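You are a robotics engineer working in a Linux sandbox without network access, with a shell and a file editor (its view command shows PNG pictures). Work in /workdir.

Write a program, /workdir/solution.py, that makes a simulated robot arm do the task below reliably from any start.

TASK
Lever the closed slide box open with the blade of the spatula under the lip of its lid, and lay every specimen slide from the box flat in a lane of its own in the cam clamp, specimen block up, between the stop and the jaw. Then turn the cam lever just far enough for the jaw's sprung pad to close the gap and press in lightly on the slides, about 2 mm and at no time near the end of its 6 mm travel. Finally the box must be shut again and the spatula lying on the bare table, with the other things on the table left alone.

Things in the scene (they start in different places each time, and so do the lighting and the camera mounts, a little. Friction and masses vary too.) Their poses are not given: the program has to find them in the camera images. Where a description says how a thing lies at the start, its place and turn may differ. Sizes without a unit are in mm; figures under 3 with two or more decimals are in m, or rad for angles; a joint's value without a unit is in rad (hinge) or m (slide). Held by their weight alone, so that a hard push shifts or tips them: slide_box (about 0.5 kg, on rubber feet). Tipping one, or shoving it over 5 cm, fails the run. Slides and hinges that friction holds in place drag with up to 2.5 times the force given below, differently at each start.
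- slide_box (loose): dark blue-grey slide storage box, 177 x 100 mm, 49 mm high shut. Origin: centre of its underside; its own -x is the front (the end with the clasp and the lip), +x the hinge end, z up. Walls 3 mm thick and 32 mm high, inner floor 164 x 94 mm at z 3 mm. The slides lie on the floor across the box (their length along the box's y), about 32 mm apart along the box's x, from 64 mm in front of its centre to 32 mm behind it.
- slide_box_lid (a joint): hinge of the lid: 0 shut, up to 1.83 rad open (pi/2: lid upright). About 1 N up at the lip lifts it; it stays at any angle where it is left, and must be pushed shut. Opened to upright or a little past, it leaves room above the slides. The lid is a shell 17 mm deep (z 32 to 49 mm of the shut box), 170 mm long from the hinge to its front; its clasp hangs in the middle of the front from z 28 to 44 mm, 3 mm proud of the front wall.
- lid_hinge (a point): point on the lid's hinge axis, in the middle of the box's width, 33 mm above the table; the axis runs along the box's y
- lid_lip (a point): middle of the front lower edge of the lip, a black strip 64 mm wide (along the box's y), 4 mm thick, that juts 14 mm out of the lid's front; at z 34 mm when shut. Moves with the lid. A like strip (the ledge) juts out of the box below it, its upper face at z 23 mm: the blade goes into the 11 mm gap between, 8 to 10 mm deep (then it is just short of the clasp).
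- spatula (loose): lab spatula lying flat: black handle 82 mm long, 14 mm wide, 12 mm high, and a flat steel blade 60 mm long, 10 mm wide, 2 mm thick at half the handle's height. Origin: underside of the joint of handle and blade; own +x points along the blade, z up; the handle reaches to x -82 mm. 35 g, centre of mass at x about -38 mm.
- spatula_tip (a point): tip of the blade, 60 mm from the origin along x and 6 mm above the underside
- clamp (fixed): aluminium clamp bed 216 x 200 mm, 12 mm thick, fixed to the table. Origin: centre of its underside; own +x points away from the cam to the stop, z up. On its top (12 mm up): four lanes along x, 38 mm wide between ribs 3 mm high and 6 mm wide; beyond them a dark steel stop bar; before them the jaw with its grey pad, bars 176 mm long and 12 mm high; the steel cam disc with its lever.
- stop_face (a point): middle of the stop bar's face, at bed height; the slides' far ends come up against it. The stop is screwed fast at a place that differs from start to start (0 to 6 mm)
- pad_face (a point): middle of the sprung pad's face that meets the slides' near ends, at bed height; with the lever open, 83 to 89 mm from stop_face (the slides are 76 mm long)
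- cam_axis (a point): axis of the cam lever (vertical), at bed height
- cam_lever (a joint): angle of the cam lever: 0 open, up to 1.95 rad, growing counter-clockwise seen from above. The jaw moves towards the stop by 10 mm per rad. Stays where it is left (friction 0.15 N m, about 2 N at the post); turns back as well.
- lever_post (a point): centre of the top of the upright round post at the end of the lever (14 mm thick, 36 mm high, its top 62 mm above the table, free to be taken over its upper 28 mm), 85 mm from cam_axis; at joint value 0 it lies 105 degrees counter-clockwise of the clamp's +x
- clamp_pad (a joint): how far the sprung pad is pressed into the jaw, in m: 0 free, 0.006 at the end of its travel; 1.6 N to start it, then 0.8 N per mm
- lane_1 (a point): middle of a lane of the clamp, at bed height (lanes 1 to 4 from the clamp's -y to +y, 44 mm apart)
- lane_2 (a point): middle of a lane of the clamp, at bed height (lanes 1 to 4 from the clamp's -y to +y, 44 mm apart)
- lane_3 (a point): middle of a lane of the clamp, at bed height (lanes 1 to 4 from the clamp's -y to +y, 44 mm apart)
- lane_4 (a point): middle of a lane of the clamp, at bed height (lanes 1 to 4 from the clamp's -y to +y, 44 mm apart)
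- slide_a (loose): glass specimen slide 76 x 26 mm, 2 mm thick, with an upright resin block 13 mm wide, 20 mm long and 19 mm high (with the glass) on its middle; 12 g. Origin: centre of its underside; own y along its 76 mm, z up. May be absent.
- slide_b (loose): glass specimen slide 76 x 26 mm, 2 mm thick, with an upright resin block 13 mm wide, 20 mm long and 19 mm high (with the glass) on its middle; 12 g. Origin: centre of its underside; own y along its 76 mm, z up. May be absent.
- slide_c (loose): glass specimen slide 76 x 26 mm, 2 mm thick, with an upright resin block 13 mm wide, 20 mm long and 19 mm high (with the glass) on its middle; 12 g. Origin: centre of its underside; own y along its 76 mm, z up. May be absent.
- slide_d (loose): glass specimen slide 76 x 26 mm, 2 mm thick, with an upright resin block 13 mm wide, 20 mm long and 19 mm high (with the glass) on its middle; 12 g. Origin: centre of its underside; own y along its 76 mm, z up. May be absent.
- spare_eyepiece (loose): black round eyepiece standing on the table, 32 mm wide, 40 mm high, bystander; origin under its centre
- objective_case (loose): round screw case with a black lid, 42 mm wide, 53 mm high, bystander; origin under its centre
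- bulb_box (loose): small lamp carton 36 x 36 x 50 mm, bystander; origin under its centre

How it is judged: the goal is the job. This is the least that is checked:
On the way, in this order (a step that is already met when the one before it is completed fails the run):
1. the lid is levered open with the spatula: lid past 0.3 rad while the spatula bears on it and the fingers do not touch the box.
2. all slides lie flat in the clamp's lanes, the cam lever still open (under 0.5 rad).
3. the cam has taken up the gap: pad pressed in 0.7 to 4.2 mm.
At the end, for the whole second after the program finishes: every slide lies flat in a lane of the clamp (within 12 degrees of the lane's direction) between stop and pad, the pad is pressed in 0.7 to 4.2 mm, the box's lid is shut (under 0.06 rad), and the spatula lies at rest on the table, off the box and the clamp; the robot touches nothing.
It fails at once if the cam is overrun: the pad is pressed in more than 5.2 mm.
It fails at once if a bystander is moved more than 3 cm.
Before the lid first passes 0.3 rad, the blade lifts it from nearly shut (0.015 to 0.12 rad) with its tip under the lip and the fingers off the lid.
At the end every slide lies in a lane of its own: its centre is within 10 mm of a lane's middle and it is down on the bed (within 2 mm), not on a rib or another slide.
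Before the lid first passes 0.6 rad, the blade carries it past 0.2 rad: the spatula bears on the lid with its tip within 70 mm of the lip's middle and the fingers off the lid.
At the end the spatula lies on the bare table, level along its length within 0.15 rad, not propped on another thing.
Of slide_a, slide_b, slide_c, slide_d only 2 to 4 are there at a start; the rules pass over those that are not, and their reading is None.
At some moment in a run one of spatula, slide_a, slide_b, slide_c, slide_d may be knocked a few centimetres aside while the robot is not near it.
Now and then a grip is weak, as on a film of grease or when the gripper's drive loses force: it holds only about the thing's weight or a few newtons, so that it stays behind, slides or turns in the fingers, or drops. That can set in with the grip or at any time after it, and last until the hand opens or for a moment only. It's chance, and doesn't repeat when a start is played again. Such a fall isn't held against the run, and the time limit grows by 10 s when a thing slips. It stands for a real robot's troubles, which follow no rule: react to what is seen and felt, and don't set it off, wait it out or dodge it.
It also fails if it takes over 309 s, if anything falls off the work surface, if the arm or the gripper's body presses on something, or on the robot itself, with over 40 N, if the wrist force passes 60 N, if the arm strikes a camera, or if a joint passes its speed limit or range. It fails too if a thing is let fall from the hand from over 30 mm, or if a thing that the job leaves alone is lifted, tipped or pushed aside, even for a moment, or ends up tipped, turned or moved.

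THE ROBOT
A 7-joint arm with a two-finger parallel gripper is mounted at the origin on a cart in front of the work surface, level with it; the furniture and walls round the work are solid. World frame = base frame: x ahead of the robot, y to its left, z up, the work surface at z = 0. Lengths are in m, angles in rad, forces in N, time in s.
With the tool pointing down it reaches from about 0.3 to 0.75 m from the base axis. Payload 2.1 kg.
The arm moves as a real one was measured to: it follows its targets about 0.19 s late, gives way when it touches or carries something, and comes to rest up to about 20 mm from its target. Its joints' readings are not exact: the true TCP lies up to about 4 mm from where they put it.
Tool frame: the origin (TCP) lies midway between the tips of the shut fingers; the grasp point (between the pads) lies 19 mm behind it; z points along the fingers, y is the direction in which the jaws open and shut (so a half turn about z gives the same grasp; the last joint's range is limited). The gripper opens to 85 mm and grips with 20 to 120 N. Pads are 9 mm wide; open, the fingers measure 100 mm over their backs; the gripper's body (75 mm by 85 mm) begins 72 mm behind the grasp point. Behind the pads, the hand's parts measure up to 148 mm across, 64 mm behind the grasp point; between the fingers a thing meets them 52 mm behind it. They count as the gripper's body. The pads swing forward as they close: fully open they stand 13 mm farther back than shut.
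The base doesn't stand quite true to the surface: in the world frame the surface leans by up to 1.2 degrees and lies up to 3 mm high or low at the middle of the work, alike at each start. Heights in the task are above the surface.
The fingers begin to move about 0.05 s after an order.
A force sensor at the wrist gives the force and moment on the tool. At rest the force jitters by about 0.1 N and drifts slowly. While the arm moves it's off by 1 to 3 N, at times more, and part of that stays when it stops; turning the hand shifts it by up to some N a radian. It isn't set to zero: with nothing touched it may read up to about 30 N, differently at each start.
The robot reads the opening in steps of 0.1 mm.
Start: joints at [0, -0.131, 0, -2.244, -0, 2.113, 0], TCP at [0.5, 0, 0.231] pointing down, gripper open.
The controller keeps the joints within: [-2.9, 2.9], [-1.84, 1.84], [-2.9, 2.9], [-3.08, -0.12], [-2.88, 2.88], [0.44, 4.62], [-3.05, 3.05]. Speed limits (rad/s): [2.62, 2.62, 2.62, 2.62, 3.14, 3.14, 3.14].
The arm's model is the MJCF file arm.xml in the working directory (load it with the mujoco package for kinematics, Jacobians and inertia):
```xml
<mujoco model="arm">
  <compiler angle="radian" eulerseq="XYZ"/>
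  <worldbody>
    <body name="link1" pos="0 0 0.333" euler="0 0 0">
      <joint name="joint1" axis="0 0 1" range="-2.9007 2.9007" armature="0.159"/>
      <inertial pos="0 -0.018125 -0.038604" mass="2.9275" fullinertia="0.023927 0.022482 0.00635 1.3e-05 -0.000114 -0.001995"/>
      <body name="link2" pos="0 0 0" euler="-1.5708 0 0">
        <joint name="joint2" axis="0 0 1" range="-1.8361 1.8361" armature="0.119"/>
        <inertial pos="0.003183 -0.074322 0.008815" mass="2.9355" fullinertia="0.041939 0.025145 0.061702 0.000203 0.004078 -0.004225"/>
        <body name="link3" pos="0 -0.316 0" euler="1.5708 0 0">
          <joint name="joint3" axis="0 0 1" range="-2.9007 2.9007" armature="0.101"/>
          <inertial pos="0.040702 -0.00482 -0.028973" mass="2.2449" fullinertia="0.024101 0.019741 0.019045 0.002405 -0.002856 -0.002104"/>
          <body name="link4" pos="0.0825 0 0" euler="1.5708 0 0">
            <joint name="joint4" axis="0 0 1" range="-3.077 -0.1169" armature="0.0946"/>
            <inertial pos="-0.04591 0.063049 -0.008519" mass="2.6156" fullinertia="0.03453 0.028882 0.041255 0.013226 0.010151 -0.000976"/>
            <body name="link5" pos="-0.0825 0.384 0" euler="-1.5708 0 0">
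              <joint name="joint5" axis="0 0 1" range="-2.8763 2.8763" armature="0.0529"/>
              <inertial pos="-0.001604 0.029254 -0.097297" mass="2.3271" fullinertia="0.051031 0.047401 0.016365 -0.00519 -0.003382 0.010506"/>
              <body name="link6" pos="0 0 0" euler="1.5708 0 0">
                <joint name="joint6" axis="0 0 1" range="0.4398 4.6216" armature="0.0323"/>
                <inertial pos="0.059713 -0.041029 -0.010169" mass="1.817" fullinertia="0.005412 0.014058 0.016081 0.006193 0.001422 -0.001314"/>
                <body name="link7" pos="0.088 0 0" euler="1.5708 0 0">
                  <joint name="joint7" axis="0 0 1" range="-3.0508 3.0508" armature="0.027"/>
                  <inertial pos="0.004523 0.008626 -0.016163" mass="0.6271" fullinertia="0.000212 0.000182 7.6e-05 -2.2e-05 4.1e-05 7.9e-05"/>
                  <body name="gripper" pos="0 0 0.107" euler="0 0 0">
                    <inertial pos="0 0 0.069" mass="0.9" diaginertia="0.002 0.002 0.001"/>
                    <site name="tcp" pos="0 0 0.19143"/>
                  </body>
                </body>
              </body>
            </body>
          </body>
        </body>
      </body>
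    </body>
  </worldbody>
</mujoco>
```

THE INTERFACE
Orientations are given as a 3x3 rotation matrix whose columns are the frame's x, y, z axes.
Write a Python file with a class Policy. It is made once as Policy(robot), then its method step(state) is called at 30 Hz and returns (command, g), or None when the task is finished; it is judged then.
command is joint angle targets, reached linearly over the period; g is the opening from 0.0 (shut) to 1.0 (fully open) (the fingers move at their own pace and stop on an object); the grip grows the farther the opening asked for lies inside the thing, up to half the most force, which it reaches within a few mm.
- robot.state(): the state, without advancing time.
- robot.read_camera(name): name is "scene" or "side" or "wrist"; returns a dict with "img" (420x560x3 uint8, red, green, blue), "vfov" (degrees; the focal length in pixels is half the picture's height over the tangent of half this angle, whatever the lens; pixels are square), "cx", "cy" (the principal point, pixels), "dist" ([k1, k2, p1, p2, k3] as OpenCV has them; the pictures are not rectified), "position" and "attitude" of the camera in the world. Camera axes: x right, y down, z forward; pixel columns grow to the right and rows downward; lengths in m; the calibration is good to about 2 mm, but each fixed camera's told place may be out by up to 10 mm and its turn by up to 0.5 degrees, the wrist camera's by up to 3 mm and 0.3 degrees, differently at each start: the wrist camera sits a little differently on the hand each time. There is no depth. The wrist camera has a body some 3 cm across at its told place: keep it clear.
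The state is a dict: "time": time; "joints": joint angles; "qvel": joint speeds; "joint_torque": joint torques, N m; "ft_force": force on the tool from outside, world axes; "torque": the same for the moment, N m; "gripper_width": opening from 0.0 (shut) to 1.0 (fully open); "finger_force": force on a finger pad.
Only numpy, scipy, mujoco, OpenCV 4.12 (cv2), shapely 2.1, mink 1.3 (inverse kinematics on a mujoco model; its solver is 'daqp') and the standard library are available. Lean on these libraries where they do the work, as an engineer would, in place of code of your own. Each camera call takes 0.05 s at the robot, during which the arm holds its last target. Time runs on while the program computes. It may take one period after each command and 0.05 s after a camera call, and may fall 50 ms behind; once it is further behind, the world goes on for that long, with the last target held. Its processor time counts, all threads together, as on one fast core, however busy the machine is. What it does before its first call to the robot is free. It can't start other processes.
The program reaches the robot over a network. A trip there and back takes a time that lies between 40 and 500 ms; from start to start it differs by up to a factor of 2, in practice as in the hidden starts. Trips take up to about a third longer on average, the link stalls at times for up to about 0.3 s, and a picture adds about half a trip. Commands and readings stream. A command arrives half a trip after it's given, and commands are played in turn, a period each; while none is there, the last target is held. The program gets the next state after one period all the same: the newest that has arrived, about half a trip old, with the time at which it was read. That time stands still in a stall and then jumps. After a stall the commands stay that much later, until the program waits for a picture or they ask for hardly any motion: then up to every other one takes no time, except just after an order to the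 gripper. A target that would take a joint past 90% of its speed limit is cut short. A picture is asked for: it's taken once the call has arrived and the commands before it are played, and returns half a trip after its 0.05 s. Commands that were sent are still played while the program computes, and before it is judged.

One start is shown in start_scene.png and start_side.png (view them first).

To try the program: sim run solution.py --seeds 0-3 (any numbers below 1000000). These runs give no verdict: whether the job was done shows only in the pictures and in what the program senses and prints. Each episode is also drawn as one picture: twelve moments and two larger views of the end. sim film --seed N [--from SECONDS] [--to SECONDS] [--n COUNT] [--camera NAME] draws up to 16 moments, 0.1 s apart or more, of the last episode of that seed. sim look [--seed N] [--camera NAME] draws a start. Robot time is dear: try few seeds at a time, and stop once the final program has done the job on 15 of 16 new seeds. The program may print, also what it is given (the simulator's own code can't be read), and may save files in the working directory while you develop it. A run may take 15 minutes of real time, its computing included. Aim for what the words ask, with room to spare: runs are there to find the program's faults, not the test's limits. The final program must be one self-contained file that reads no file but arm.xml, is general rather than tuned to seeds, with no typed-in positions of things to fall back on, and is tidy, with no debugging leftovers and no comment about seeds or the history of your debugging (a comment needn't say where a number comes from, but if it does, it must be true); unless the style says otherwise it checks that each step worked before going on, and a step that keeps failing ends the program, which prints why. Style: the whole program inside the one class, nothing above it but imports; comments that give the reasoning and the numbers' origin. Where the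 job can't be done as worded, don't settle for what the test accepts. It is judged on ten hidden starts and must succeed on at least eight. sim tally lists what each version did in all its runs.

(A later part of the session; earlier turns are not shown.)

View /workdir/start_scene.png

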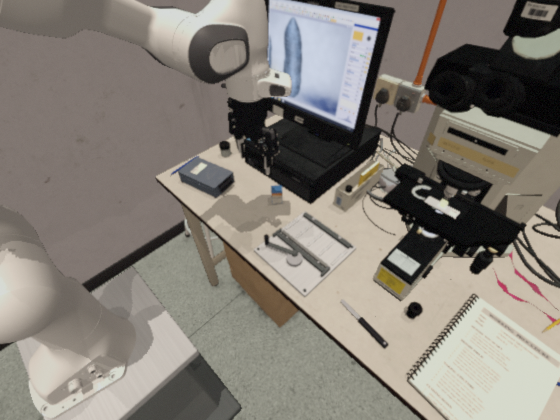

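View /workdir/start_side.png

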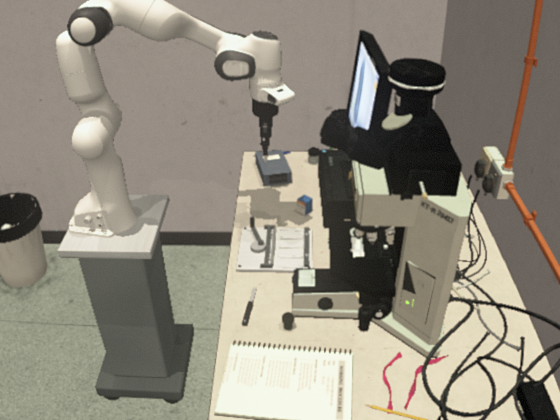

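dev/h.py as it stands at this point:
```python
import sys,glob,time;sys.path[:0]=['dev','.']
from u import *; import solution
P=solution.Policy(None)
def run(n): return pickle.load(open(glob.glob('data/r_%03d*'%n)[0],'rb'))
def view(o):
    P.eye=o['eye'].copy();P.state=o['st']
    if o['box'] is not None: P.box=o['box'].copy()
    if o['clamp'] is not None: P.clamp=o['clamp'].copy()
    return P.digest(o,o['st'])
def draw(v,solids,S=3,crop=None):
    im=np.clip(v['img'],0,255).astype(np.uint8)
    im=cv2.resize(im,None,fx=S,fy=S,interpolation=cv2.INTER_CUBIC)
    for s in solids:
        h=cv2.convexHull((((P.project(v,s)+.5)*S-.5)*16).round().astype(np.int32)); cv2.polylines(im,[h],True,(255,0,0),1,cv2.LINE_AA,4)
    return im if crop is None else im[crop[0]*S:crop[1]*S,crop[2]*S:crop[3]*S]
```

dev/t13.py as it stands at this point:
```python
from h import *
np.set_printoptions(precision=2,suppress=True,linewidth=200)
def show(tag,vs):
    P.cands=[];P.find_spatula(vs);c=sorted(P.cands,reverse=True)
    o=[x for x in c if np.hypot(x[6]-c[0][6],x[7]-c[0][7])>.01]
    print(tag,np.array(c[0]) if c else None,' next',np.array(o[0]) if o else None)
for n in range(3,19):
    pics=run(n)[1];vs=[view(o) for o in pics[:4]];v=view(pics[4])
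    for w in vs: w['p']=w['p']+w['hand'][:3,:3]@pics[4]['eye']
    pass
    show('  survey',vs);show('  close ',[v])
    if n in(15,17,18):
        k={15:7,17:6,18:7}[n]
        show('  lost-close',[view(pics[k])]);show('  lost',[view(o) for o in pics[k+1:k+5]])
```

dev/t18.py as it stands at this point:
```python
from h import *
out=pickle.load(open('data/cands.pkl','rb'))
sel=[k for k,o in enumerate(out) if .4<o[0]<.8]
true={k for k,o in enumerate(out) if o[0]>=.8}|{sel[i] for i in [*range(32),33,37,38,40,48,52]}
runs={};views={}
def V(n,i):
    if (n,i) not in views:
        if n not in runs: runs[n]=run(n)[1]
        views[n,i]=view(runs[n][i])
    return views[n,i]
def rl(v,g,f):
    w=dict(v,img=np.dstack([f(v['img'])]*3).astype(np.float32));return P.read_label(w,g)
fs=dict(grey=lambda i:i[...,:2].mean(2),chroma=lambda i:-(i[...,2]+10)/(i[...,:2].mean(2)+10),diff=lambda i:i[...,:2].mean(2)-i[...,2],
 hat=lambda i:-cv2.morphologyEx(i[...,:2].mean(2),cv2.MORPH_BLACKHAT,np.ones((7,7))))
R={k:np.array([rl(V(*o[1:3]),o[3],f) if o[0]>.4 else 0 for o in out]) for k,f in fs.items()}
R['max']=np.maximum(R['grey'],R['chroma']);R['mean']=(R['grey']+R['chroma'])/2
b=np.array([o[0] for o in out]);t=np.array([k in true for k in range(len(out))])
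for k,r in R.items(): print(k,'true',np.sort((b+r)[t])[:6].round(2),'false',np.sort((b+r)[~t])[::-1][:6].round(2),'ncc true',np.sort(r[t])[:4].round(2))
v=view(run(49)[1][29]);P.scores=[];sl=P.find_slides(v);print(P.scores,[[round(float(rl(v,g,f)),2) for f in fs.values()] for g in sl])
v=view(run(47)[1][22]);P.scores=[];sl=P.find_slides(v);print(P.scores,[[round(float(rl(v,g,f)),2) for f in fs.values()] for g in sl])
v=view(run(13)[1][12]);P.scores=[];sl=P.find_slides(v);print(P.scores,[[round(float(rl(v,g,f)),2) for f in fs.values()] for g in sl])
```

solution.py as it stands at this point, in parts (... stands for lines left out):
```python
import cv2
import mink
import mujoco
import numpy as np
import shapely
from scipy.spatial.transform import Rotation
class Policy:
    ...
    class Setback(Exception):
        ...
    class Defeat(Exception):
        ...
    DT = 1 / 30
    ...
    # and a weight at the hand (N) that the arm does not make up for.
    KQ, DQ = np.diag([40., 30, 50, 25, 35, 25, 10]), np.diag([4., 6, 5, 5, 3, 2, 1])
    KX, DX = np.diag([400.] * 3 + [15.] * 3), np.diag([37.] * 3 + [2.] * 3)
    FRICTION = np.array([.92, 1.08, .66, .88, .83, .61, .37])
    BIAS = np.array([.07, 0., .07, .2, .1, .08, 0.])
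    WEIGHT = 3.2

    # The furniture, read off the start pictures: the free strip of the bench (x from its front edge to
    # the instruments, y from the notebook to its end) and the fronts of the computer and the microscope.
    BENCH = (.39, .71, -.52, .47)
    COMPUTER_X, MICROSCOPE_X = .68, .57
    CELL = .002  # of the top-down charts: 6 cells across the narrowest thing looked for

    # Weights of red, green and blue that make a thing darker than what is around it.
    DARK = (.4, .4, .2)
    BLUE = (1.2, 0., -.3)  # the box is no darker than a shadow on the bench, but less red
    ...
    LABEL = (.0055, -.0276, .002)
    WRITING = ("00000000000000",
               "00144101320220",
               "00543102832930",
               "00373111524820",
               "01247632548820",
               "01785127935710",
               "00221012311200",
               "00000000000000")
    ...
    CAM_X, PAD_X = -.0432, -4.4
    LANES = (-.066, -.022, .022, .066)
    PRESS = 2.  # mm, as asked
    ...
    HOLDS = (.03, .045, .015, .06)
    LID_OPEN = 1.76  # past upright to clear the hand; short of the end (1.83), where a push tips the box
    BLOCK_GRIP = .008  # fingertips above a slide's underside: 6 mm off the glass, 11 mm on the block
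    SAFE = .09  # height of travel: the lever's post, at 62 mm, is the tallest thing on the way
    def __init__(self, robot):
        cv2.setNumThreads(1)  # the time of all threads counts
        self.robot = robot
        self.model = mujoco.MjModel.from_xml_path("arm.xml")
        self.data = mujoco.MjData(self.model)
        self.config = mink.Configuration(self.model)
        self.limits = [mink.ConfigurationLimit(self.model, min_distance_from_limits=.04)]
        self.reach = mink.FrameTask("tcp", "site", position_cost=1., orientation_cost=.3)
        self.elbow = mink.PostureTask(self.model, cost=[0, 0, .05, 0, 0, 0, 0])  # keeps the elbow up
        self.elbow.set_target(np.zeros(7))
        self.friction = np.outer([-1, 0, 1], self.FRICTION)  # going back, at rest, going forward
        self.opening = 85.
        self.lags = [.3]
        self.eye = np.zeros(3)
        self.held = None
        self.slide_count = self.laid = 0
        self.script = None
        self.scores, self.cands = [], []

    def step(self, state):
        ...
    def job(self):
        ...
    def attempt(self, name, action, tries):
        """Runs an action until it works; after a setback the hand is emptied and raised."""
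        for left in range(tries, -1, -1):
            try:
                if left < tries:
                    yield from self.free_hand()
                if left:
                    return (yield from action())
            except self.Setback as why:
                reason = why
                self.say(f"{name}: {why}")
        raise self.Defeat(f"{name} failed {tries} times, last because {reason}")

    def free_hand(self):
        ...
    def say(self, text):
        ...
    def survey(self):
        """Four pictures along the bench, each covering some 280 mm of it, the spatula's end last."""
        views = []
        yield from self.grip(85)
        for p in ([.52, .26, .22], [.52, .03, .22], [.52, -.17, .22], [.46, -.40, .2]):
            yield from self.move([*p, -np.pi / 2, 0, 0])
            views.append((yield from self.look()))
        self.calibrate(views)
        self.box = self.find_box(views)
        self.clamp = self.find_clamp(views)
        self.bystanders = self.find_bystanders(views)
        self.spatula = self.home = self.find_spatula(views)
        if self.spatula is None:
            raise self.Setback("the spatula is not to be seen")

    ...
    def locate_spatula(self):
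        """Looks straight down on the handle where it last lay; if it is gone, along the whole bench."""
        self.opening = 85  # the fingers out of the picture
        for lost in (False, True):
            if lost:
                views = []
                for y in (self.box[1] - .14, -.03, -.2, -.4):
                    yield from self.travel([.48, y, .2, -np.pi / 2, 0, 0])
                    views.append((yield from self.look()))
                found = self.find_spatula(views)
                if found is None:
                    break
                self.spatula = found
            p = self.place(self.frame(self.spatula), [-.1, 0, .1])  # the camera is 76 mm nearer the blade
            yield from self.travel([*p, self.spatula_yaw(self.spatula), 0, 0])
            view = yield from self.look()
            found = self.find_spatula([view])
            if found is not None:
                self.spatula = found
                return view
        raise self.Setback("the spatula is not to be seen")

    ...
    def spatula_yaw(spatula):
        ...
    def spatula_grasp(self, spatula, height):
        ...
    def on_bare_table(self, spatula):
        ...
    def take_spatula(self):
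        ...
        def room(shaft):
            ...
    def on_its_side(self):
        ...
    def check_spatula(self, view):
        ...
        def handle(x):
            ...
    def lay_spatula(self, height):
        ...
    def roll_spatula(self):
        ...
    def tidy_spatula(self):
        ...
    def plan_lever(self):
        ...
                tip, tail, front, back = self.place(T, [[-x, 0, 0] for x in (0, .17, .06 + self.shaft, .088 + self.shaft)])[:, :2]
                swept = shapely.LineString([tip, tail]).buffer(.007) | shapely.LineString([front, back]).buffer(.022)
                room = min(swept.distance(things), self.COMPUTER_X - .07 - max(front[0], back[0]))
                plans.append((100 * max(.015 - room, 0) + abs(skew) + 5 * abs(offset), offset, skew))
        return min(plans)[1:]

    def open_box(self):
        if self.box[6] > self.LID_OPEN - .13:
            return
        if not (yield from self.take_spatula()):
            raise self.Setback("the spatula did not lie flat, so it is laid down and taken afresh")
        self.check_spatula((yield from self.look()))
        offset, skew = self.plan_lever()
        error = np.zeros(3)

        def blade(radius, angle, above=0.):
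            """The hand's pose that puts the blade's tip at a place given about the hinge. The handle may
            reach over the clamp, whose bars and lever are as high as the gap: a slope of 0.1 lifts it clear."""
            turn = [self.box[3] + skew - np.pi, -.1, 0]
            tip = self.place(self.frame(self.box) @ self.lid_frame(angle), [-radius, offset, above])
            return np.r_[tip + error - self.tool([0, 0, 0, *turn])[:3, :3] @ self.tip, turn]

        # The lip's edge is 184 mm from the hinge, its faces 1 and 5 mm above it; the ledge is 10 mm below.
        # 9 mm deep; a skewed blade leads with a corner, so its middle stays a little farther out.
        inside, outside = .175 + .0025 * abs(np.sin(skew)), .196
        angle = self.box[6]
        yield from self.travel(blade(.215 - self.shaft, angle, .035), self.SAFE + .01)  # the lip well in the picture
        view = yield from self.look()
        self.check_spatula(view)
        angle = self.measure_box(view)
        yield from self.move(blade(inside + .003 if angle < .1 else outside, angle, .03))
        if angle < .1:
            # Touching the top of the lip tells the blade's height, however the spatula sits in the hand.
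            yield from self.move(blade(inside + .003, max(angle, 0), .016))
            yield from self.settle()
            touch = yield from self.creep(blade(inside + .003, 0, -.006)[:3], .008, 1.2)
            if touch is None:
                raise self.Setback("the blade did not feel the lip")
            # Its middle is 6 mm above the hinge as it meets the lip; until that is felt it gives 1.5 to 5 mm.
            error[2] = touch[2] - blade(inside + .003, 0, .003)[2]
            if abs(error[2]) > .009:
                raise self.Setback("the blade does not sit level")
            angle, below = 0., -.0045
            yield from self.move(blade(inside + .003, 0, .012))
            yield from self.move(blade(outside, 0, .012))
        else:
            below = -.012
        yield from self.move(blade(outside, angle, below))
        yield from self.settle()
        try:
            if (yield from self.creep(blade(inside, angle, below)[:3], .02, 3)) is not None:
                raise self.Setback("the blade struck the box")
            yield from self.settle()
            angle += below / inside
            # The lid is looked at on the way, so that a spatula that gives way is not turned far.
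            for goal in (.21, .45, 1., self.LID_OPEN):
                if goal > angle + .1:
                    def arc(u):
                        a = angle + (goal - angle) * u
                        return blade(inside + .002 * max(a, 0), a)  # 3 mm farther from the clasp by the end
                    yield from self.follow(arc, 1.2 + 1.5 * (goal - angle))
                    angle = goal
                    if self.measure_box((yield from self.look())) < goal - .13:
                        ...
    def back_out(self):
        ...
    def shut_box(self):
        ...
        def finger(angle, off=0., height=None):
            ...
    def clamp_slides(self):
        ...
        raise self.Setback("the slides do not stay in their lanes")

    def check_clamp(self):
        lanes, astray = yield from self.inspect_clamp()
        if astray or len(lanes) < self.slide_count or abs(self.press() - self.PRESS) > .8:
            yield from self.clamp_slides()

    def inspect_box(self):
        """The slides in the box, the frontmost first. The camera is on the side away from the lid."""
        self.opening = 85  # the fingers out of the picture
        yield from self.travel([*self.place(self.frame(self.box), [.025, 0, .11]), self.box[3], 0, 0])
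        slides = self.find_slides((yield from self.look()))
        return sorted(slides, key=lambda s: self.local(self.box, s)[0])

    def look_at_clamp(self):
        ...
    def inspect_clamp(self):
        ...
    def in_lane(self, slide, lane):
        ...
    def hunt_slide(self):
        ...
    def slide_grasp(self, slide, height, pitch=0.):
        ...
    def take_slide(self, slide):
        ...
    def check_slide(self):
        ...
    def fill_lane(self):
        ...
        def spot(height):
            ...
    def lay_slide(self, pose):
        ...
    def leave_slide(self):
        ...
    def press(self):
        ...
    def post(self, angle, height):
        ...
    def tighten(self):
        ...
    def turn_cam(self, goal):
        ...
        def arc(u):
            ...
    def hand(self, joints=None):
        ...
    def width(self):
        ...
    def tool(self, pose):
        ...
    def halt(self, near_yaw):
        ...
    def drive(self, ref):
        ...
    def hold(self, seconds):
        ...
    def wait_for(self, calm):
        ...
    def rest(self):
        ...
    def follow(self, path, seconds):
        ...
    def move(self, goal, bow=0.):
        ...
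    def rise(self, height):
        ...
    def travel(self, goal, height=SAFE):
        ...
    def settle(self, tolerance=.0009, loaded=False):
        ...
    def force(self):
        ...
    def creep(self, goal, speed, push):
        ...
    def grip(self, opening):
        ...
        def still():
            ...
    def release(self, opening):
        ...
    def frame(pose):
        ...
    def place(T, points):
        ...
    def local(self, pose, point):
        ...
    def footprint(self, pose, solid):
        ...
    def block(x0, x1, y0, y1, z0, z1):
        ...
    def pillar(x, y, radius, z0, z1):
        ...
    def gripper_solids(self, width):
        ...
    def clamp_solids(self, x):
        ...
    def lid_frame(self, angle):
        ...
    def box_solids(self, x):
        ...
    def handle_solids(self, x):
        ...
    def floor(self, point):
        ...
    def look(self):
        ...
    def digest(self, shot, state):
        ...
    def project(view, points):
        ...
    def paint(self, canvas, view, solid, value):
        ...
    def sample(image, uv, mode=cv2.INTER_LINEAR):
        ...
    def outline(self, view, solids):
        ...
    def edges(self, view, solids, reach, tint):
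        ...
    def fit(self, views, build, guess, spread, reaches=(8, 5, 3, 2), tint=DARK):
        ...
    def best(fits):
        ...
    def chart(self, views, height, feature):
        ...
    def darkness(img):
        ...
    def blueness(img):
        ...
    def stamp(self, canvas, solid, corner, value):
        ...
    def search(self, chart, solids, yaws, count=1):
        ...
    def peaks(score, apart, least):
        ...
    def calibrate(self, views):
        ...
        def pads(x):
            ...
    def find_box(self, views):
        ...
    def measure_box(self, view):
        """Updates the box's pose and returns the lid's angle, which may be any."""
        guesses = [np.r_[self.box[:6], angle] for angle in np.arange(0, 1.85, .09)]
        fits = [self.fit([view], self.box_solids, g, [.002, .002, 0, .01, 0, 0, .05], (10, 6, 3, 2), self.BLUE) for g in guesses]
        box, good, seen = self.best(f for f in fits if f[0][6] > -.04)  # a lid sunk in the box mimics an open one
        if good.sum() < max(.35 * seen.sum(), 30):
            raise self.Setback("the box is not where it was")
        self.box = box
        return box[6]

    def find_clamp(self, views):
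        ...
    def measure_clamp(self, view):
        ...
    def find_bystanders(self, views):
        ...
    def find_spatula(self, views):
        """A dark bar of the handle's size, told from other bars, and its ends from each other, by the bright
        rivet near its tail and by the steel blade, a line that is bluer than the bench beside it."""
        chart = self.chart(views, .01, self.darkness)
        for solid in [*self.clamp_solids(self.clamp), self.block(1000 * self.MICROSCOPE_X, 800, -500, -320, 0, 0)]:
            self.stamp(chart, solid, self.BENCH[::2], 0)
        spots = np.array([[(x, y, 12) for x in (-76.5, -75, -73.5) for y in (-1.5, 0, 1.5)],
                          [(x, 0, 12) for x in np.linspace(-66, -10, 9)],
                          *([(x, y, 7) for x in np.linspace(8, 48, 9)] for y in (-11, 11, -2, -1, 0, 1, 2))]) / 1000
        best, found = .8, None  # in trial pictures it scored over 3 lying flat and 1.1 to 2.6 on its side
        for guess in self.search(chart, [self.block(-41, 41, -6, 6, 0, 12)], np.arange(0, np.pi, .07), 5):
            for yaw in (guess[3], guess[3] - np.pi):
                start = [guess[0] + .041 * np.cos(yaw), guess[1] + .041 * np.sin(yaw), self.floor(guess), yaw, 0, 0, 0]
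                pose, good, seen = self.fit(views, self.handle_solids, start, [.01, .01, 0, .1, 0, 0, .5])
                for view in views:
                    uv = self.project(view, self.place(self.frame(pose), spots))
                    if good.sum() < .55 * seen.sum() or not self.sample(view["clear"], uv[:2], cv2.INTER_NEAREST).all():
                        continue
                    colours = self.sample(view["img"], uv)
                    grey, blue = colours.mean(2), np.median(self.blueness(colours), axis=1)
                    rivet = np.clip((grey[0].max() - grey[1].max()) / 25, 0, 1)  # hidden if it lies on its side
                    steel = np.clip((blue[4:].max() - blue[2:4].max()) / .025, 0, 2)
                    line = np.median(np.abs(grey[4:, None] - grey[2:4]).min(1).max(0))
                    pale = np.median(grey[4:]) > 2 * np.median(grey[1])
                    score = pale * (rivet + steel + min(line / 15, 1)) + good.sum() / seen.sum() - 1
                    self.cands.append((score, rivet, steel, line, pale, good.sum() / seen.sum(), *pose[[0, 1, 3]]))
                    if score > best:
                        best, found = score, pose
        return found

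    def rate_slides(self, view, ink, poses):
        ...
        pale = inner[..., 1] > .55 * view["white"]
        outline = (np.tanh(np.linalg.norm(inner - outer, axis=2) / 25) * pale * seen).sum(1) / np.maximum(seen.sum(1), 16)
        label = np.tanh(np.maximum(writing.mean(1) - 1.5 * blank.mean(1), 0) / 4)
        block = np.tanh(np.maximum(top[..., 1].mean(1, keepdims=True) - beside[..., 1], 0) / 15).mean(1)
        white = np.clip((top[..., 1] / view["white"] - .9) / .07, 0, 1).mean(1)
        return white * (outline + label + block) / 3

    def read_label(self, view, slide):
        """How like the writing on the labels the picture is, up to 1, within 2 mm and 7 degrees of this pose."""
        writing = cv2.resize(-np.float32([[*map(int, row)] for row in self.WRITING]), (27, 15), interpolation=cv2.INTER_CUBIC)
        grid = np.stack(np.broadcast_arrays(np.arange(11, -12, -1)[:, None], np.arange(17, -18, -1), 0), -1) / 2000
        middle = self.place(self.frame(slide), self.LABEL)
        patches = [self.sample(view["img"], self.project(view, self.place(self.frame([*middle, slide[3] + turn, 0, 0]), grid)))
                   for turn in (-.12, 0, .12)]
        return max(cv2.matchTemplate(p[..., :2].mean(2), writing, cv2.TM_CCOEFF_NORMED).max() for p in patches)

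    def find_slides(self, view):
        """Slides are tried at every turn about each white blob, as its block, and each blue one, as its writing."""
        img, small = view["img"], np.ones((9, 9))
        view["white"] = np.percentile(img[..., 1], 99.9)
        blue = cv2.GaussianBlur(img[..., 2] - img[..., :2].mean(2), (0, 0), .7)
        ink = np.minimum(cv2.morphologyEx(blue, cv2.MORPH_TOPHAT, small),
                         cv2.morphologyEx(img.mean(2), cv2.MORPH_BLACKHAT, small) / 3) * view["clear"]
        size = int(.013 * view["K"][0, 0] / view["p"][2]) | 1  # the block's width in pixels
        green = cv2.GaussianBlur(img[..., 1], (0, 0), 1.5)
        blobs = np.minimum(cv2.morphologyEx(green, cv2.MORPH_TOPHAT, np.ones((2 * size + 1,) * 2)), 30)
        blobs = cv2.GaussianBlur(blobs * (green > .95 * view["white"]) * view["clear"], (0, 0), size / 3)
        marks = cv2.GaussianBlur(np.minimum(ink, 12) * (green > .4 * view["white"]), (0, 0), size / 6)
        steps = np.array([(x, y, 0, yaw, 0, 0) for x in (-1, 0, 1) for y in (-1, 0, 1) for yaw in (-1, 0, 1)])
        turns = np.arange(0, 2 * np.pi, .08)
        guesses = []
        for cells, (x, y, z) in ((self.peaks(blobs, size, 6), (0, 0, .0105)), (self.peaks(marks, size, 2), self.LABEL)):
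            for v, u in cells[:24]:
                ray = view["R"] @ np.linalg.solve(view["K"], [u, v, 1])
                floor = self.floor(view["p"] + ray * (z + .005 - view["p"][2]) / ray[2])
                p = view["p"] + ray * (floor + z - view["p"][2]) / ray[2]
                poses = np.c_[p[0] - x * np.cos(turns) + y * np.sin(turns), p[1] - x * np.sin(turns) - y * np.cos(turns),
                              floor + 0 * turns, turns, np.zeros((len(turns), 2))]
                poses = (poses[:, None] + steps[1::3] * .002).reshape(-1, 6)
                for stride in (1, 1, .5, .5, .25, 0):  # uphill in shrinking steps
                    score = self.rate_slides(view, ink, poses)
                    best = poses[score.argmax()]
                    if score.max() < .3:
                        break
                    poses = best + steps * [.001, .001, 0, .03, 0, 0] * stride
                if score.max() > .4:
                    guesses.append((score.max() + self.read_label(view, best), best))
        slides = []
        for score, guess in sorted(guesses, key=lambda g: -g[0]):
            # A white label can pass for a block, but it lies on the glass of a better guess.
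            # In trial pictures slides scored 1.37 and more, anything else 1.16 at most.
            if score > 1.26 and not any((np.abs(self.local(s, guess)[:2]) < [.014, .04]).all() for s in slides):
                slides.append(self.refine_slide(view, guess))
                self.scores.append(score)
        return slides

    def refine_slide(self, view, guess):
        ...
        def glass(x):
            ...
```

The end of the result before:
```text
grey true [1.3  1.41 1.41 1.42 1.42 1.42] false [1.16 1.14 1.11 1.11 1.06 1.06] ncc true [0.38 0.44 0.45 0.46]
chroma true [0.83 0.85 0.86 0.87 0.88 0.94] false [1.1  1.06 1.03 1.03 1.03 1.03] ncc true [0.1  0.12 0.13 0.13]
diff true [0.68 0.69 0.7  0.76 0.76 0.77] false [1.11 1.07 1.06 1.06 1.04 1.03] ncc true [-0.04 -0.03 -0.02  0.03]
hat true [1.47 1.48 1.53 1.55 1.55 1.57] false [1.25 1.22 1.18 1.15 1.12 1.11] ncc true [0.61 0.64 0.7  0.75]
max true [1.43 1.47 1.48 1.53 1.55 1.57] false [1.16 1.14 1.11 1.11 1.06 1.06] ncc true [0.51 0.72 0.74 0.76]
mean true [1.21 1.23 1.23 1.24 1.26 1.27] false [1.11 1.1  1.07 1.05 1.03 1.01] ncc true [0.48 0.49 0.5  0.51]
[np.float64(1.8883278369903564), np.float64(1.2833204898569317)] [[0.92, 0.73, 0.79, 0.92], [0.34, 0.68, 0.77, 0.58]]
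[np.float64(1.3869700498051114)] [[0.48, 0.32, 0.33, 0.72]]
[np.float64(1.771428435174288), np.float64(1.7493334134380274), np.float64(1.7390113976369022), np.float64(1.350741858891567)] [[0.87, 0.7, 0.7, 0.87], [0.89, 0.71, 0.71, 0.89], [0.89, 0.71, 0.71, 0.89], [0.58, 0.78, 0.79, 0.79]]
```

```bash
cd /workdir && python - <<'E'
s=open('solution.py').read()
def rep(a,b):
    global s
    assert s.count(a)==1,a
    s=s.replace(a,b)
rep("def read_label(self, view, slide):","def read_label(self, view, strokes, slide):")
rep("cv2.resize(-np.float32(","cv2.resize(np.float32(")
rep('patches = [self.sample(view["img"], self','patches = [self.sample(strokes, self')
rep("cv2.matchTemplate(p[..., :2].mean(2), writing","cv2.matchTemplate(p, writing")
rep("self.read_label(view, best)","self.read_label(view, strokes, best)")
rep("""        ink = np.minimum(cv2.morphologyEx(blue, cv2.MORPH_TOPHAT, small),
                         cv2.morphologyEx(img.mean(2), cv2.MORPH_BLACKHAT, small) / 3) * view["clear"]""","""        strokes = cv2.morphologyEx(img.mean(2), cv2.MORPH_BLACKHAT, small)  # thin dark lines, not the edges of shadows
        ink = np.minimum(cv2.morphologyEx(blue, cv2.MORPH_TOPHAT, small), strokes / 3) * view["clear"]""")
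rep("[.002, .002, 0, .01, 0, 0, .05]","[.002, .002, 0, .01, 0, .01, .05]")
rep("""                    if self.measure_box((yield from self.look())) < goal - .13:""","""                    # Seen edge on, the upright lid reads up to 0.15 rad short.
                    if self.measure_box((yield from self.look())) < .93 * goal - .12:""")
rep("""        if self.box[6] > self.LID_OPEN - .13:
            return
""","""        if self.box[6] > np.pi / 2:
            return
""")
rep("""        yield from self.travel(blade(.215 - self.shaft, angle, .035), self.SAFE + .01)  # the lip well in the picture
""","""        radius = .215 - self.shaft if angle < .1 else outside + .01  # the shut lip well in the picture
        yield from self.travel(blade(radius, angle, .035), self.SAFE + .01)
""")
rep("score = pale * (rivet + steel + min(line / 15, 1)) +","score = rivet + pale * (steel + min(line / 15, 1)) +")
rep("pale = np.median(grey[4:]) > 2 * np.median(grey[1])","pale = np.median(grey[4:]) > 1.4 * np.median(grey[1])")
rep("""        for p in ([.52, .26, .22], [.52, .03, .22], [.52, -.17, .22], [.46, -.40, .2]):
            yield from self.move([*p, -np.pi / 2, 0, 0])""","""        self.aside = -self.aside  # a second try has other shadows
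        for x, y, z in ([.52, .26, .22], [.52, .03, .22], [.52, -.17, .22], [.46, -.40, .2]):
            yield from self.move([x + min(self.aside, 0), y, z, -np.pi / 2, 0, 0])""")
rep("self.aside = -self.aside  # a second try has other shadows\n        for","for")
rep("[x + min(self.aside, 0), y, z,","[x - .04 * self.setbacks, y, z,")
rep('''"""Four pictures along the bench, each covering some 280 mm of it, the spatula's end last."""''','''"""Four pictures along the bench, each covering some 280 mm of it, the spatula's end last. After a
        setback they are taken from a little aside, where the hand casts other shadows."""''')
rep("""        for left in range(tries, -1, -1):
            try:
                if left < tries:
                    yield from self.free_hand()
                if left:
                    return""","""        for self.setbacks in range(tries + 1):
            try:
                if self.setbacks:
                    yield from self.free_hand()
                if self.setbacks < tries:
                    return""")
rep("""            p = self.place(self.frame(self.spatula), [-.1, 0, .1])  # the camera is 76 mm nearer the blade""","""            # The camera is 76 mm nearer the blade than the fingers. Each try has its own height, and so shadows.
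            p = self.place(self.frame(self.spatula), [-.1, 0, .1 + .02 * (self.setbacks % 3)])""")
open('solution.py','w').write(s)
E
cat > dev/t19.py <<'E'
from h import *
out=pickle.load(open('data/cands.pkl','rb'))
sel=[k for k,o in enumerate(out) if .4<o[0]<.8]
true={k for k,o in enumerate(out) if o[0]>=.8}|{sel[i] for i in [*range(32),33,37,38,40,48,52]}
runs={}
def f(o):
    n,i=o[1:3]
    if n not in runs: runs[n]=run(n)[1]
    v=view(runs[n][i]);return o[0]+P.read_label(v,cv2.morphologyEx(v['img'].mean(2),cv2.MORPH_BLACKHAT,np.ones((9,9))),o[3])
print('true',np.sort([f(o) for k,o in enumerate(out) if k in true])[:6].round(2),'false',np.sort([f(o) for k,o in enumerate(out) if k not in true and o[0]>.4])[::-1][:6].round(2))
for n,i in((49,29),(47,22),(13,12),(44,34),(2,18),(2,29),(10,31)):
    v=view(run(n)[1][i]);P.scores=[];sl=P.find_slides(v);print(n,i,np.round(P.scores,2))
np.set_printoptions(precision=2,suppress=True,linewidth=200)
pics=run(50)[1];vs=[view(o) for o in pics[4:8]];P.cands=[];P.find_spatula(vs);print(np.array(sorted(P.cands,reverse=True)[:3]))
E
python dev/t19.py; python dev/t13.py | sed 's/\[ */[/g' | awk '{printf "%s %s", $1,$2; for(i=3;i<=NF;i++) if($i=="next") printf " %s; ", $(i+1)}'
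```

```text
true [1.47 1.47 1.49 1.53 1.55 1.56] false [1.17 1.15 1.14 1.11 1.1  1.1 ]
49 29 [1.89 1.45]
47 22 [1.64]
13 12 [1.78 1.75 1.75 1.5 ]
44 34 [1.73 1.68 1.63]
2 18 [1.76 1.53]
2 29 [1.31]
10 31 [1.49 1.47 1.4 ]
[[ 3.53  1.    1.85 10.73  1.    0.96  0.46 -0.38  1.41]
 [ 0.52  0.9   0.   21.39  0.    0.62  0.57  0.45  0.15]
 [ 0.07  0.    0.    1.59  1.    0.96  0.45 -0.46 -1.73]]
survey [3.23 [0.75; close [3.15 [0.03; survey [3.91 [0.54; close [3.68 [0.05; survey [3.23 [0.75; close [3.22 [0.06; survey [3.91 [0.54; close [3.6 [0.; survey [3.95 [0.08; close [3.98 [0.17; survey [3.17 [0.66; close [3.47 [0.08; survey [3.84 [0.66; close [3.18 [0.09; survey [3.97 [0.42; close [3.68 [0.03; survey [3.4 [0.11; close [3.39 [0.03; survey [3.91 [0.22; close [3.99 [0.17; survey [3.84 [-0.08; close [3.61 [0.13; survey [3.74 [0.64; close [3.98 [0.16; survey [3.95 [0.73; close [3.95 [0.15; lost-close None None; lost [1.83 [0.15; survey [3.64 [0.59; close [3.91 [0.06; survey [3.84 [0.66; close [3.17 [0.08; lost-close [2.6 [0.12; lost [1.52 [0.14; survey [3.94 [0.09; close [3.29 [0.09; lost-close None None; lost [1.11 [0.99;
```

```bash
cd /workdir && python - <<'E'
s=open('solution.py').read()
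def rep(a,b):
    global s
    assert s.count(a)==1,a
    s=s.replace(a,b)
rep("        self.scores, self.cands = [], []\n","")
rep("                self.scores.append(score)\n","")
rep("                    self.cands.append((score, rivet, steel, line, pale, good.sum() / seen.sum(), *pose[[0, 1, 3]]))\n","")
rep("""            # In trial pictures slides scored 1.37 and more, anything else 1.16 at most.
            if score > 1.26""","""            # In trial pictures slides scored 1.4 and more, the lid's label 1.3, anything else under 1.2.
            if score > 1.32""")
rep("""        for self.setbacks in range(tries + 1):
            try:
                if self.setbacks:
                    yield from self.free_hand()
                if self.setbacks < tries:""","""        for setbacks in range(tries + 1):
            self.setbacks = setbacks
            try:
                if setbacks:
                    yield from self.free_hand()
                if setbacks < tries:""")
rep("read off the start pictures","read off the cameras' pictures")
open('solution.py','w').write(s)
t=open('dev/tail.py').read()
a=t.index("    def find_slides");b=t.index("    def inspect_box");t=t[:a]+t[b:];open('dev/tail.py','w').write(t)
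E
sed -n 1,420p solution.py; awk 'length>125{print FILENAME": "FNR": "length}' solution.py
```

```text
import cv2
import mink
import mujoco
import numpy as np
import shapely
from scipy.spatial.transform import Rotation


class Policy:
    """Opens the slide box with the spatula, clamps its slides and tidies up.

    The job is one generator: every `yield` is one control period. All things are found with the
    wrist camera, by laying the outlines of simple solids on the edges in its pictures; heights that
    matter are found by touch. A step that goes wrong raises Setback and is tried again.

    Lengths are in m, except in block() and pillar() and for the gripper's opening, the stop and the
    pad, which are in mm as in the task. A pose is (x, y, z, yaw, pitch, roll). The box's pose is
    followed by its lid's angle; the clamp's by its lever's angle, the stop's place and the pad's travel;
    the spatula's by 0 if it lies flat and 1 if on its side.
    """

    class Setback(Exception):
        """A step did not work; another try may."""

    class Defeat(Exception):
        """A step keeps failing."""

    DT = 1 / 30

    # The arm's servo, identified from logged targets, angles and torques: a spring and damper at each
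    # joint (KQ, DQ) and at the flange (KX, DX), dry friction and a constant torque at each joint (N m),
    # and a weight at the hand (N) that the arm does not make up for.
    KQ, DQ = np.diag([40., 30, 50, 25, 35, 25, 10]), np.diag([4., 6, 5, 5, 3, 2, 1])
    KX, DX = np.diag([400.] * 3 + [15.] * 3), np.diag([37.] * 3 + [2.] * 3)
    FRICTION = np.array([.92, 1.08, .66, .88, .83, .61, .37])
    BIAS = np.array([.07, 0., .07, .2, .1, .08, 0.])
    WEIGHT = 3.2

    # The furniture, read off the cameras' pictures: the free strip of the bench (x from its front edge to
    # the instruments, y from the notebook to its end) and the fronts of the computer and the microscope.
    BENCH = (.39, .71, -.52, .47)
    COMPUTER_X, MICROSCOPE_X = .68, .57
    CELL = .002  # of the top-down charts: 6 cells across the narrowest thing looked for

    # Weights of red, green and blue that make a thing darker than what is around it.
    DARK = (.4, .4, .2)
    BLUE = (1.2, 0., -.3)  # the box is no darker than a shadow on the bench, but less red

    # The blue "S-14" that all slides bear: its middle on the slide and its darkness in each square mm,
    # averaged over wrist pictures.
    LABEL = (.0055, -.0276, .002)
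    WRITING = ("00000000000000",
               "00144101320220",
               "00543102832930",
               "00373111524820",
               "01247632548820",
               "01785127935710",
               "00221012311200",
               "00000000000000")

    # The clamp's x of the cam's axis (m) and of the free pad's face at lever angle 0 (mm), measured
    # in wrist pictures from several sides.
    CAM_X, PAD_X = -.0432, -4.4
    LANES = (-.066, -.022, .022, .066)
    PRESS = 2.  # mm, as asked

    # How far behind its blade the spatula may be held. The first is best: near its centre of mass (38 mm),
    # a little in front of it to shorten the lever that the lid has on the pads.
    HOLDS = (.03, .045, .015, .06)
    LID_OPEN = 1.76  # past upright to clear the hand; short of the end (1.83), where a push tips the box
    BLOCK_GRIP = .008  # fingertips above a slide's underside: 6 mm off the glass, 11 mm on the block
    SAFE = .09  # height of travel: the lever's post, at 62 mm, is the tallest thing on the way

    def __init__(self, robot):
        cv2.setNumThreads(1)  # the time of all threads counts
        self.robot = robot
        self.model = mujoco.MjModel.from_xml_path("arm.xml")
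        self.data = mujoco.MjData(self.model)
        self.config = mink.Configuration(self.model)
        self.limits = [mink.ConfigurationLimit(self.model, min_distance_from_limits=.04)]
        self.reach = mink.FrameTask("tcp", "site", position_cost=1., orientation_cost=.3)
        self.elbow = mink.PostureTask(self.model, cost=[0, 0, .05, 0, 0, 0, 0])  # keeps the elbow up
        self.elbow.set_target(np.zeros(7))
        self.friction = np.outer([-1, 0, 1], self.FRICTION)  # going back, at rest, going forward
        self.opening = 85.
        self.lags = [.3]
        self.eye = np.zeros(3)
        self.held = None
        self.slide_count = self.laid = 0
        self.script = None

    def step(self, state):
        self.state = state
        if self.script is None:
            self.felt, self.forces = np.array(state["ft_force"]), {}
            self.halt(0.)
            self.script = self.job()
        try:
            next(self.script)
        except StopIteration:
            return None
        return self.command, self.opening / 85

    # ---------------------------------------------------------------------------------------- the job

    def job(self):
        try:
            yield from self.attempt("finding the things", self.survey, 2)
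            yield from self.attempt("opening the box", self.open_box, 5)
            yield from self.attempt("laying the spatula down", self.tidy_spatula, 3)
            yield from self.attempt("clamping the slides", self.clamp_slides, 7)
            yield from self.attempt("shutting the box", self.shut_box, 3)
            # Things may have been knocked while the hand was elsewhere.
            yield from self.attempt("checking the spatula", self.tidy_spatula, 3)
            yield from self.attempt("checking the clamp", self.check_clamp, 3)
            self.say("done")
        except self.Defeat as why:
            self.say(f"giving up: {why}")

    def attempt(self, name, action, tries):
        """Runs an action until it works; after a setback the hand is emptied and raised."""
        for setbacks in range(tries + 1):
            self.setbacks = setbacks
            try:
                if setbacks:
                    yield from self.free_hand()
                if setbacks < tries:
                    return (yield from action())
            except self.Setback as why:
                reason = why
                self.say(f"{name}: {why}")
        raise self.Defeat(f"{name} failed {tries} times, last because {reason}")

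    def free_hand(self):
        if self.held == "spatula" and self.width() > 6:
            yield from self.lay_spatula(.16)  # high, as it may hang askew
        elif self.held == "slide" and self.width() > 6:
            yield from self.lay_slide(self.slide_origin)
        elif self.held:
            yield from self.release(34)
        yield from self.rise(self.SAFE)

    def say(self, text):
        print(f"{self.state['time']:6.1f} s  {text}")

    def survey(self):
        """Four pictures along the bench, each covering some 280 mm of it, the spatula's end last. After a
        setback they are taken from a little aside, where the hand casts other shadows."""
        views = []
        yield from self.grip(85)
        for x, y, z in ([.52, .26, .22], [.52, .03, .22], [.52, -.17, .22], [.46, -.40, .2]):
            yield from self.move([x - .04 * self.setbacks, y, z, -np.pi / 2, 0, 0])
            views.append((yield from self.look()))
        self.calibrate(views)
        self.box = self.find_box(views)
        self.clamp = self.find_clamp(views)
        self.bystanders = self.find_bystanders(views)
        self.spatula = self.home = self.find_spatula(views)
        if self.spatula is None:
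            raise self.Setback("the spatula is not to be seen")

    # ------------------------------------------------------------------------------------ the spatula

    def locate_spatula(self):
        """Looks straight down on the handle where it last lay; if it is gone, along the whole bench."""
        self.opening = 85  # the fingers out of the picture
        for lost in (False, True):
            if lost:
                views = []
                for y in (self.box[1] - .14, -.03, -.2, -.4):
                    yield from self.travel([.48, y, .2, -np.pi / 2, 0, 0])
                    views.append((yield from self.look()))
                found = self.find_spatula(views)
                if found is None:
                    break
                self.spatula = found
            # The camera is 76 mm nearer the blade than the fingers. Each try has its own height, and so shadows.
            p = self.place(self.frame(self.spatula), [-.1, 0, .1 + .02 * (self.setbacks % 3)])
            yield from self.travel([*p, self.spatula_yaw(self.spatula), 0, 0])
            view = yield from self.look()
            found = self.find_spatula([view])
            if found is not None:
                self.spatula = found
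                return view
        raise self.Setback("the spatula is not to be seen")

    @staticmethod
    def spatula_yaw(spatula):
        """The hand's yaw that has the blade under the camera, within the last joint's range."""
        bearing = np.arctan2(spatula[1], spatula[0])
        return bearing + np.clip((spatula[3] - bearing) % (2 * np.pi) - np.pi, -2.95, 2.95)

    def spatula_grasp(self, spatula, height):
        """The hand's pose on the handle. Its knuckles stand out some 70 mm, 85 mm above the fingertips,
        so near the microscope it leans away from it."""
        p, yaw = self.place(self.frame(spatula), [-self.shaft, 0, height]), self.spatula_yaw(spatula)
        lean = np.clip((p[0] + .075 - self.MICROSCOPE_X) * 6, 0, .35) * (p[1] < -.25)
        return np.r_[p + [0, 0, .014 * lean], yaw, 0, -lean * np.sin(yaw)]

    def on_bare_table(self, spatula):
        ends = self.place(self.frame(spatula), [[-.082, 0, 0], [.06, 0, 0]])[:, :2]
        others = (self.footprint(self.clamp, self.block(-108, 108, -100, 100, 0, 0))
                  | self.footprint(self.box, self.block(-99, 89, -50, 50, 0, 0)))
        # Half the handle's width and 3 mm from the others; the handle not on the notebook.
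        return shapely.LineString(ends).distance(others) > .01 and ends[:, 1].min() > self.BENCH[2]

    def take_spatula(self):
        view = yield from self.locate_spatula()
        self.opening = 24
        spatula, bare = self.spatula.copy(), self.on_bare_table(self.spatula)

        def room(shaft):
            fingers = self.footprint(spatula, self.block(-10, 10, -30, 30, 0, 0) - [shaft, 0, 0])
            return min([.03] + [fingers.distance(shapely.Point(p)) for p in self.bystanders])  # from their centres
        self.shaft = max(self.HOLDS, key=room)
        yield from self.travel(self.spatula_grasp(spatula, .02 if bare else .04))
        yield from self.settle()
        # The handle is too small to tell its distance, so the fingertips feel for the table beside it.
        touch = yield from self.creep(self.spatula_grasp(spatula, -.012)[:3], .015, 1.5)
        if touch is None:
            raise self.Setback("no table was felt beside the spatula")
        spatula[2] = touch[2] - .021 * abs(self.ref[5])  # leaning, one finger is lower than the TCP
        if bare:
            spatula = self.fit([view], self.handle_solids, spatula, [.005, .005, 0, .05, 0, 0, .5])[0]
        if np.linalg.norm(spatula[:2] - self.home[:2]) < .01:
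            self.home = spatula.copy()
        yield from self.move(self.spatula_grasp(spatula, .002))
        yield from self.settle()
        self.held = "spatula"
        yield from self.grip(0)
        if self.on_its_side():
            yield from self.grip(20)
            yield from self.move(self.spatula_grasp(spatula, .009))  # by its upper 5 mm, to be rolled over
            yield from self.settle()
            yield from self.grip(0)
        # The pads centre and square the handle, so it is enough to know how far along and how deep it sits.
        middle = self.place(np.linalg.inv(self.hand()), self.place(self.frame(spatula), [-self.shaft, 0, .006]))
        self.tip = np.array([middle[0] - self.shaft - .06, 0, middle[2]])
        yield from self.rise(self.SAFE)
        return bare

    def on_its_side(self):
        return 6 < self.width() < 9  # in a sound grip the handle's 14 mm read 10 mm, and so its 12 mm about 8

    def check_spatula(self, view):
        """Finds the front of the handle in the hand, and from it the tip."""
        if self.width() < 6:
            raise self.Setback("the spatula is not in the hand")
        if self.on_its_side():
            raise self.Setback("the spatula lay on its side")
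        if self.state["finger_force"] < 25:  # a sound grip reads 60 N
            raise self.Setback("the grip on the spatula is too weak to lever with")

        def handle(x):
            return [self.place(view["hand"], self.block(60.5, 141.5, -6.6, 6.6, -5.5, 5.5) + x)]
        tip, good, seen = self.fit([view], handle, self.tip, [.003, .001, 0])
        if good.sum() < .4 * seen.sum() or abs(tip[0] - self.tip[0]) > .003:
            raise self.Setback("the spatula has moved in the fingers")
        self.tip[0] = tip[0]

    def lay_spatula(self, height):
        """Puts the spatula back where it first lay, which is known to be bare."""
        down = self.spatula_grasp(self.home, .002)
        yield from self.travel([*down[:2], height, *down[3:]], height)
        self.spatula = self.home.copy()
        if self.on_its_side():
            return (yield from self.roll_spatula())
        if self.width() > 6:
            # A spatula that has turned in the fingers meets the table early, with one end.
            yield from self.move(self.spatula_grasp(self.home, height - .08))
            yield from self.settle()
            touch = yield from self.creep(down[:3] - [0, 0, .01], .02, 1.5)
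            if touch is not None and touch[2] > down[2] + .004:
                yield from self.grip(13)  # 1 mm inside the handle: loose enough to swing level
                yield from self.creep(down[:3], .02, 6)
        yield from self.release(24)
        yield from self.rise(self.SAFE)

    def roll_spatula(self):
        """Sets the handle on its edge, leant past the 0.71 rad at which it tips, and draws the fingers away
        from under it. The hand leans towards the robot, where the bench ends and nothing stands."""
        pose = self.spatula_grasp(self.home, .035)
        side = -np.sign(np.sin(pose[3]))
        pose[5] = .85 * side
        yield from self.move([*pose[:2], self.ref[2], *pose[3:]])
        yield from self.move(pose)
        yield from self.creep(pose[:3] - [0, 0, .04], .015, 1.5)
        yield from self.release(17)
        yield from self.move(self.ref + np.r_[self.place(self.frame([0, 0, 0, pose[3], 0, 0]), [0, -.03 * side, .004]), 0, 0, 0])
        yield from self.rise(self.SAFE + .04)
        yield from self.move([*self.ref[:4], 0, 0])

    def tidy_spatula(self):
        if self.held:
            yield from self.lay_spatula(.1)
        yield from self.locate_spatula()
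        if not self.on_bare_table(self.spatula):
            yield from self.take_spatula()
            raise self.Setback("the spatula was not on the bare table, so it is laid down afresh")

    # ---------------------------------------------------------------------------------------- the lid

    def plan_lever(self):
        """Where along the lip, and how much askew, the blade goes in: as squarely as it can while handle
        and fingers keep 15 mm from the bystanders and the lever's post, and the knuckles from the computer."""
        things = shapely.MultiPoint(self.bystanders).buffer(.026) | shapely.Point(self.post(self.clamp[6], 0)[:2]).buffer(.007)
        plans = []
        for offset in np.linspace(-.02, .02, 9):
            for skew in np.linspace(-.6, .6, 25):
                T = self.frame(self.box) @ self.frame([-.09, offset, 0, skew, 0, 0])
                tip, tail, front, back = self.place(T, [[-x, 0, 0] for x in (0, .17, .06 + self.shaft, .088 + self.shaft)])[:, :2]
                swept = shapely.LineString([tip, tail]).buffer(.007) | shapely.LineString([front, back]).buffer(.022)
                room = min(swept.distance(things), self.COMPUTER_X - .07 - max(front[0], back[0]))
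                plans.append((100 * max(.015 - room, 0) + abs(skew) + 5 * abs(offset), offset, skew))
        return min(plans)[1:]

    def open_box(self):
        if self.box[6] > np.pi / 2:
            return
        if not (yield from self.take_spatula()):
            raise self.Setback("the spatula did not lie flat, so it is laid down and taken afresh")
        self.check_spatula((yield from self.look()))
        offset, skew = self.plan_lever()
        error = np.zeros(3)

        def blade(radius, angle, above=0.):
            """The hand's pose that puts the blade's tip at a place given about the hinge. The handle may
            reach over the clamp, whose bars and lever are as high as the gap: a slope of 0.1 lifts it clear."""
            turn = [self.box[3] + skew - np.pi, -.1, 0]
            tip = self.place(self.frame(self.box) @ self.lid_frame(angle), [-radius, offset, above])
            return np.r_[tip + error - self.tool([0, 0, 0, *turn])[:3, :3] @ self.tip, turn]

        # The lip's edge is 184 mm from the hinge, its faces 1 and 5 mm above it; the ledge is 10 mm below.
        # 9 mm deep; a skewed blade leads with a corner, so its middle stays a little farther out.
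        inside, outside = .175 + .0025 * abs(np.sin(skew)), .196
        angle = self.box[6]
        radius = .215 - self.shaft if angle < .1 else outside + .01  # the shut lip well in the picture
        yield from self.travel(blade(radius, angle, .035), self.SAFE + .01)
        view = yield from self.look()
        self.check_spatula(view)
        angle = self.measure_box(view)
        yield from self.move(blade(inside + .003 if angle < .1 else outside, angle, .03))
        if angle < .1:
            # Touching the top of the lip tells the blade's height, however the spatula sits in the hand.
            yield from self.move(blade(inside + .003, max(angle, 0), .016))
            yield from self.settle()
            touch = yield from self.creep(blade(inside + .003, 0, -.006)[:3], .008, 1.2)
            if touch is None:
                raise self.Setback("the blade did not feel the lip")
            # Its middle is 6 mm above the hinge as it meets the lip; until that is felt it gives 1.5 to 5 mm.
            error[2] = touch[2] - blade(inside + .003, 0, .003)[2]
            if abs(error[2]) > .009:
                raise self.Setback("the blade does not sit level")
            angle, below = 0., -.0045
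            yield from self.move(blade(inside + .003, 0, .012))
            yield from self.move(blade(outside, 0, .012))
        else:
            below = -.012
        yield from self.move(blade(outside, angle, below))
        yield from self.settle()
        try:
            if (yield from self.creep(blade(inside, angle, below)[:3], .02, 3)) is not None:
                raise self.Setback("the blade struck the box")
            yield from self.settle()
            angle += below / inside
            # The lid is looked at on the way, so that a spatula that gives way is not turned far.
            for goal in (.21, .45, 1., self.LID_OPEN):
                if goal > angle + .1:
                    def arc(u):
                        a = angle + (goal - angle) * u
                        return blade(inside + .002 * max(a, 0), a)  # 3 mm farther from the clasp by the end
                    yield from self.follow(arc, 1.2 + 1.5 * (goal - angle))
                    angle = goal
                    # Seen edge on, the upright lid reads up to 0.15 rad short.
                    if self.measure_box((yield from self.look())) < .93 * goal - .12:
                        raise self.Setback(f"the lid stayed at {self.box[6]:.2f} rad, the blade went to {goal:.2f}")
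        except self.Setback:
            yield from self.back_out()
            raise
        yield from self.back_out()
        self.say(f"lid open at {self.box[6]:.2f} rad")

    def back_out(self):
        """Draws the blade 28 mm back along itself, clear of the lip."""
        yield from self.move(self.ref + np.r_[self.tool(self.ref)[:3, 0] * .028, 0, 0, 0])

    def shut_box(self):
        """The shut fingers get behind the lid, near its end, and follow it down."""
        self.opening = 0

        def finger(angle, off=0., height=None):
            T = self.frame(self.box)
            p = self.place(T @ self.lid_frame(angle), [-.152, .025, .016 + off]) + T[:3, 0] * .0045
            # Behind the lid the arm is nearly stretched: there the fingers point outward for more reach.
            lean, bearing = np.clip((np.hypot(*p[:2]) - .69) * 4, 0, .4), np.arctan2(p[1], p[0]) - self.box[3]
            return np.r_[p[:2], height or p[2], self.box[3], -lean * np.cos(bearing), lean * np.sin(bearing)]

        over = .25  # the lip of the upright lid is 217 mm high
        yield from self.travel([*self.place(self.frame(self.box), [-.06, .025, over]), self.box[3], 0, 0])
        yield from self.move(finger(self.box[6], .02, over))
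        start = self.measure_box((yield from self.look()))
        yield from self.move(finger(start, .02, over))
        yield from self.move(finger(start, .02))
        yield from self.follow(lambda u: finger(start + (.05 - start) * u, .02 * max(1 - 8 * u, 0)), 1.5 + 1.8 * start)
        yield from self.creep(finger(0, -.012)[:3], .015, 5)  # twice the 2.5 N that the hinge may drag with
        yield from self.rise(self.SAFE)
        yield from self.move([*self.place(self.frame(self.box), [.04, 0, .15]), self.box[3], 0, 0])
        if self.measure_box((yield from self.look())) > .035:
            raise self.Setback(f"the lid is still at {self.box[6]:.2f} rad")
        self.say(f"lid shut at {self.box[6]:.3f} rad")

    # ------------------------------------------------------------------------------------- the slides

    def clamp_slides(self):
        """Moves slides until the box is empty and all lie in lanes, then turns the cam."""
        for _ in range(10):
            lanes, astray = (yield from self.inspect_clamp()) if self.slide_count else ({}, [])
            if astray and self.clamp[6] > .4:
                yield from self.turn_cam(.15)
                continue
solution.py: 289: 129
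solution.py: 306: 127
solution.py: 311: 130
solution.py: 1015: 128
solution.py: 1047: 131
solution.py: 1056: 131
solution.py: 1065: 126
solution.py: 1067: 137
solution.py: 1078: 127
solution.py: 1133: 134
solution.py: 1137: 128
solution.py: 1201: 127
```

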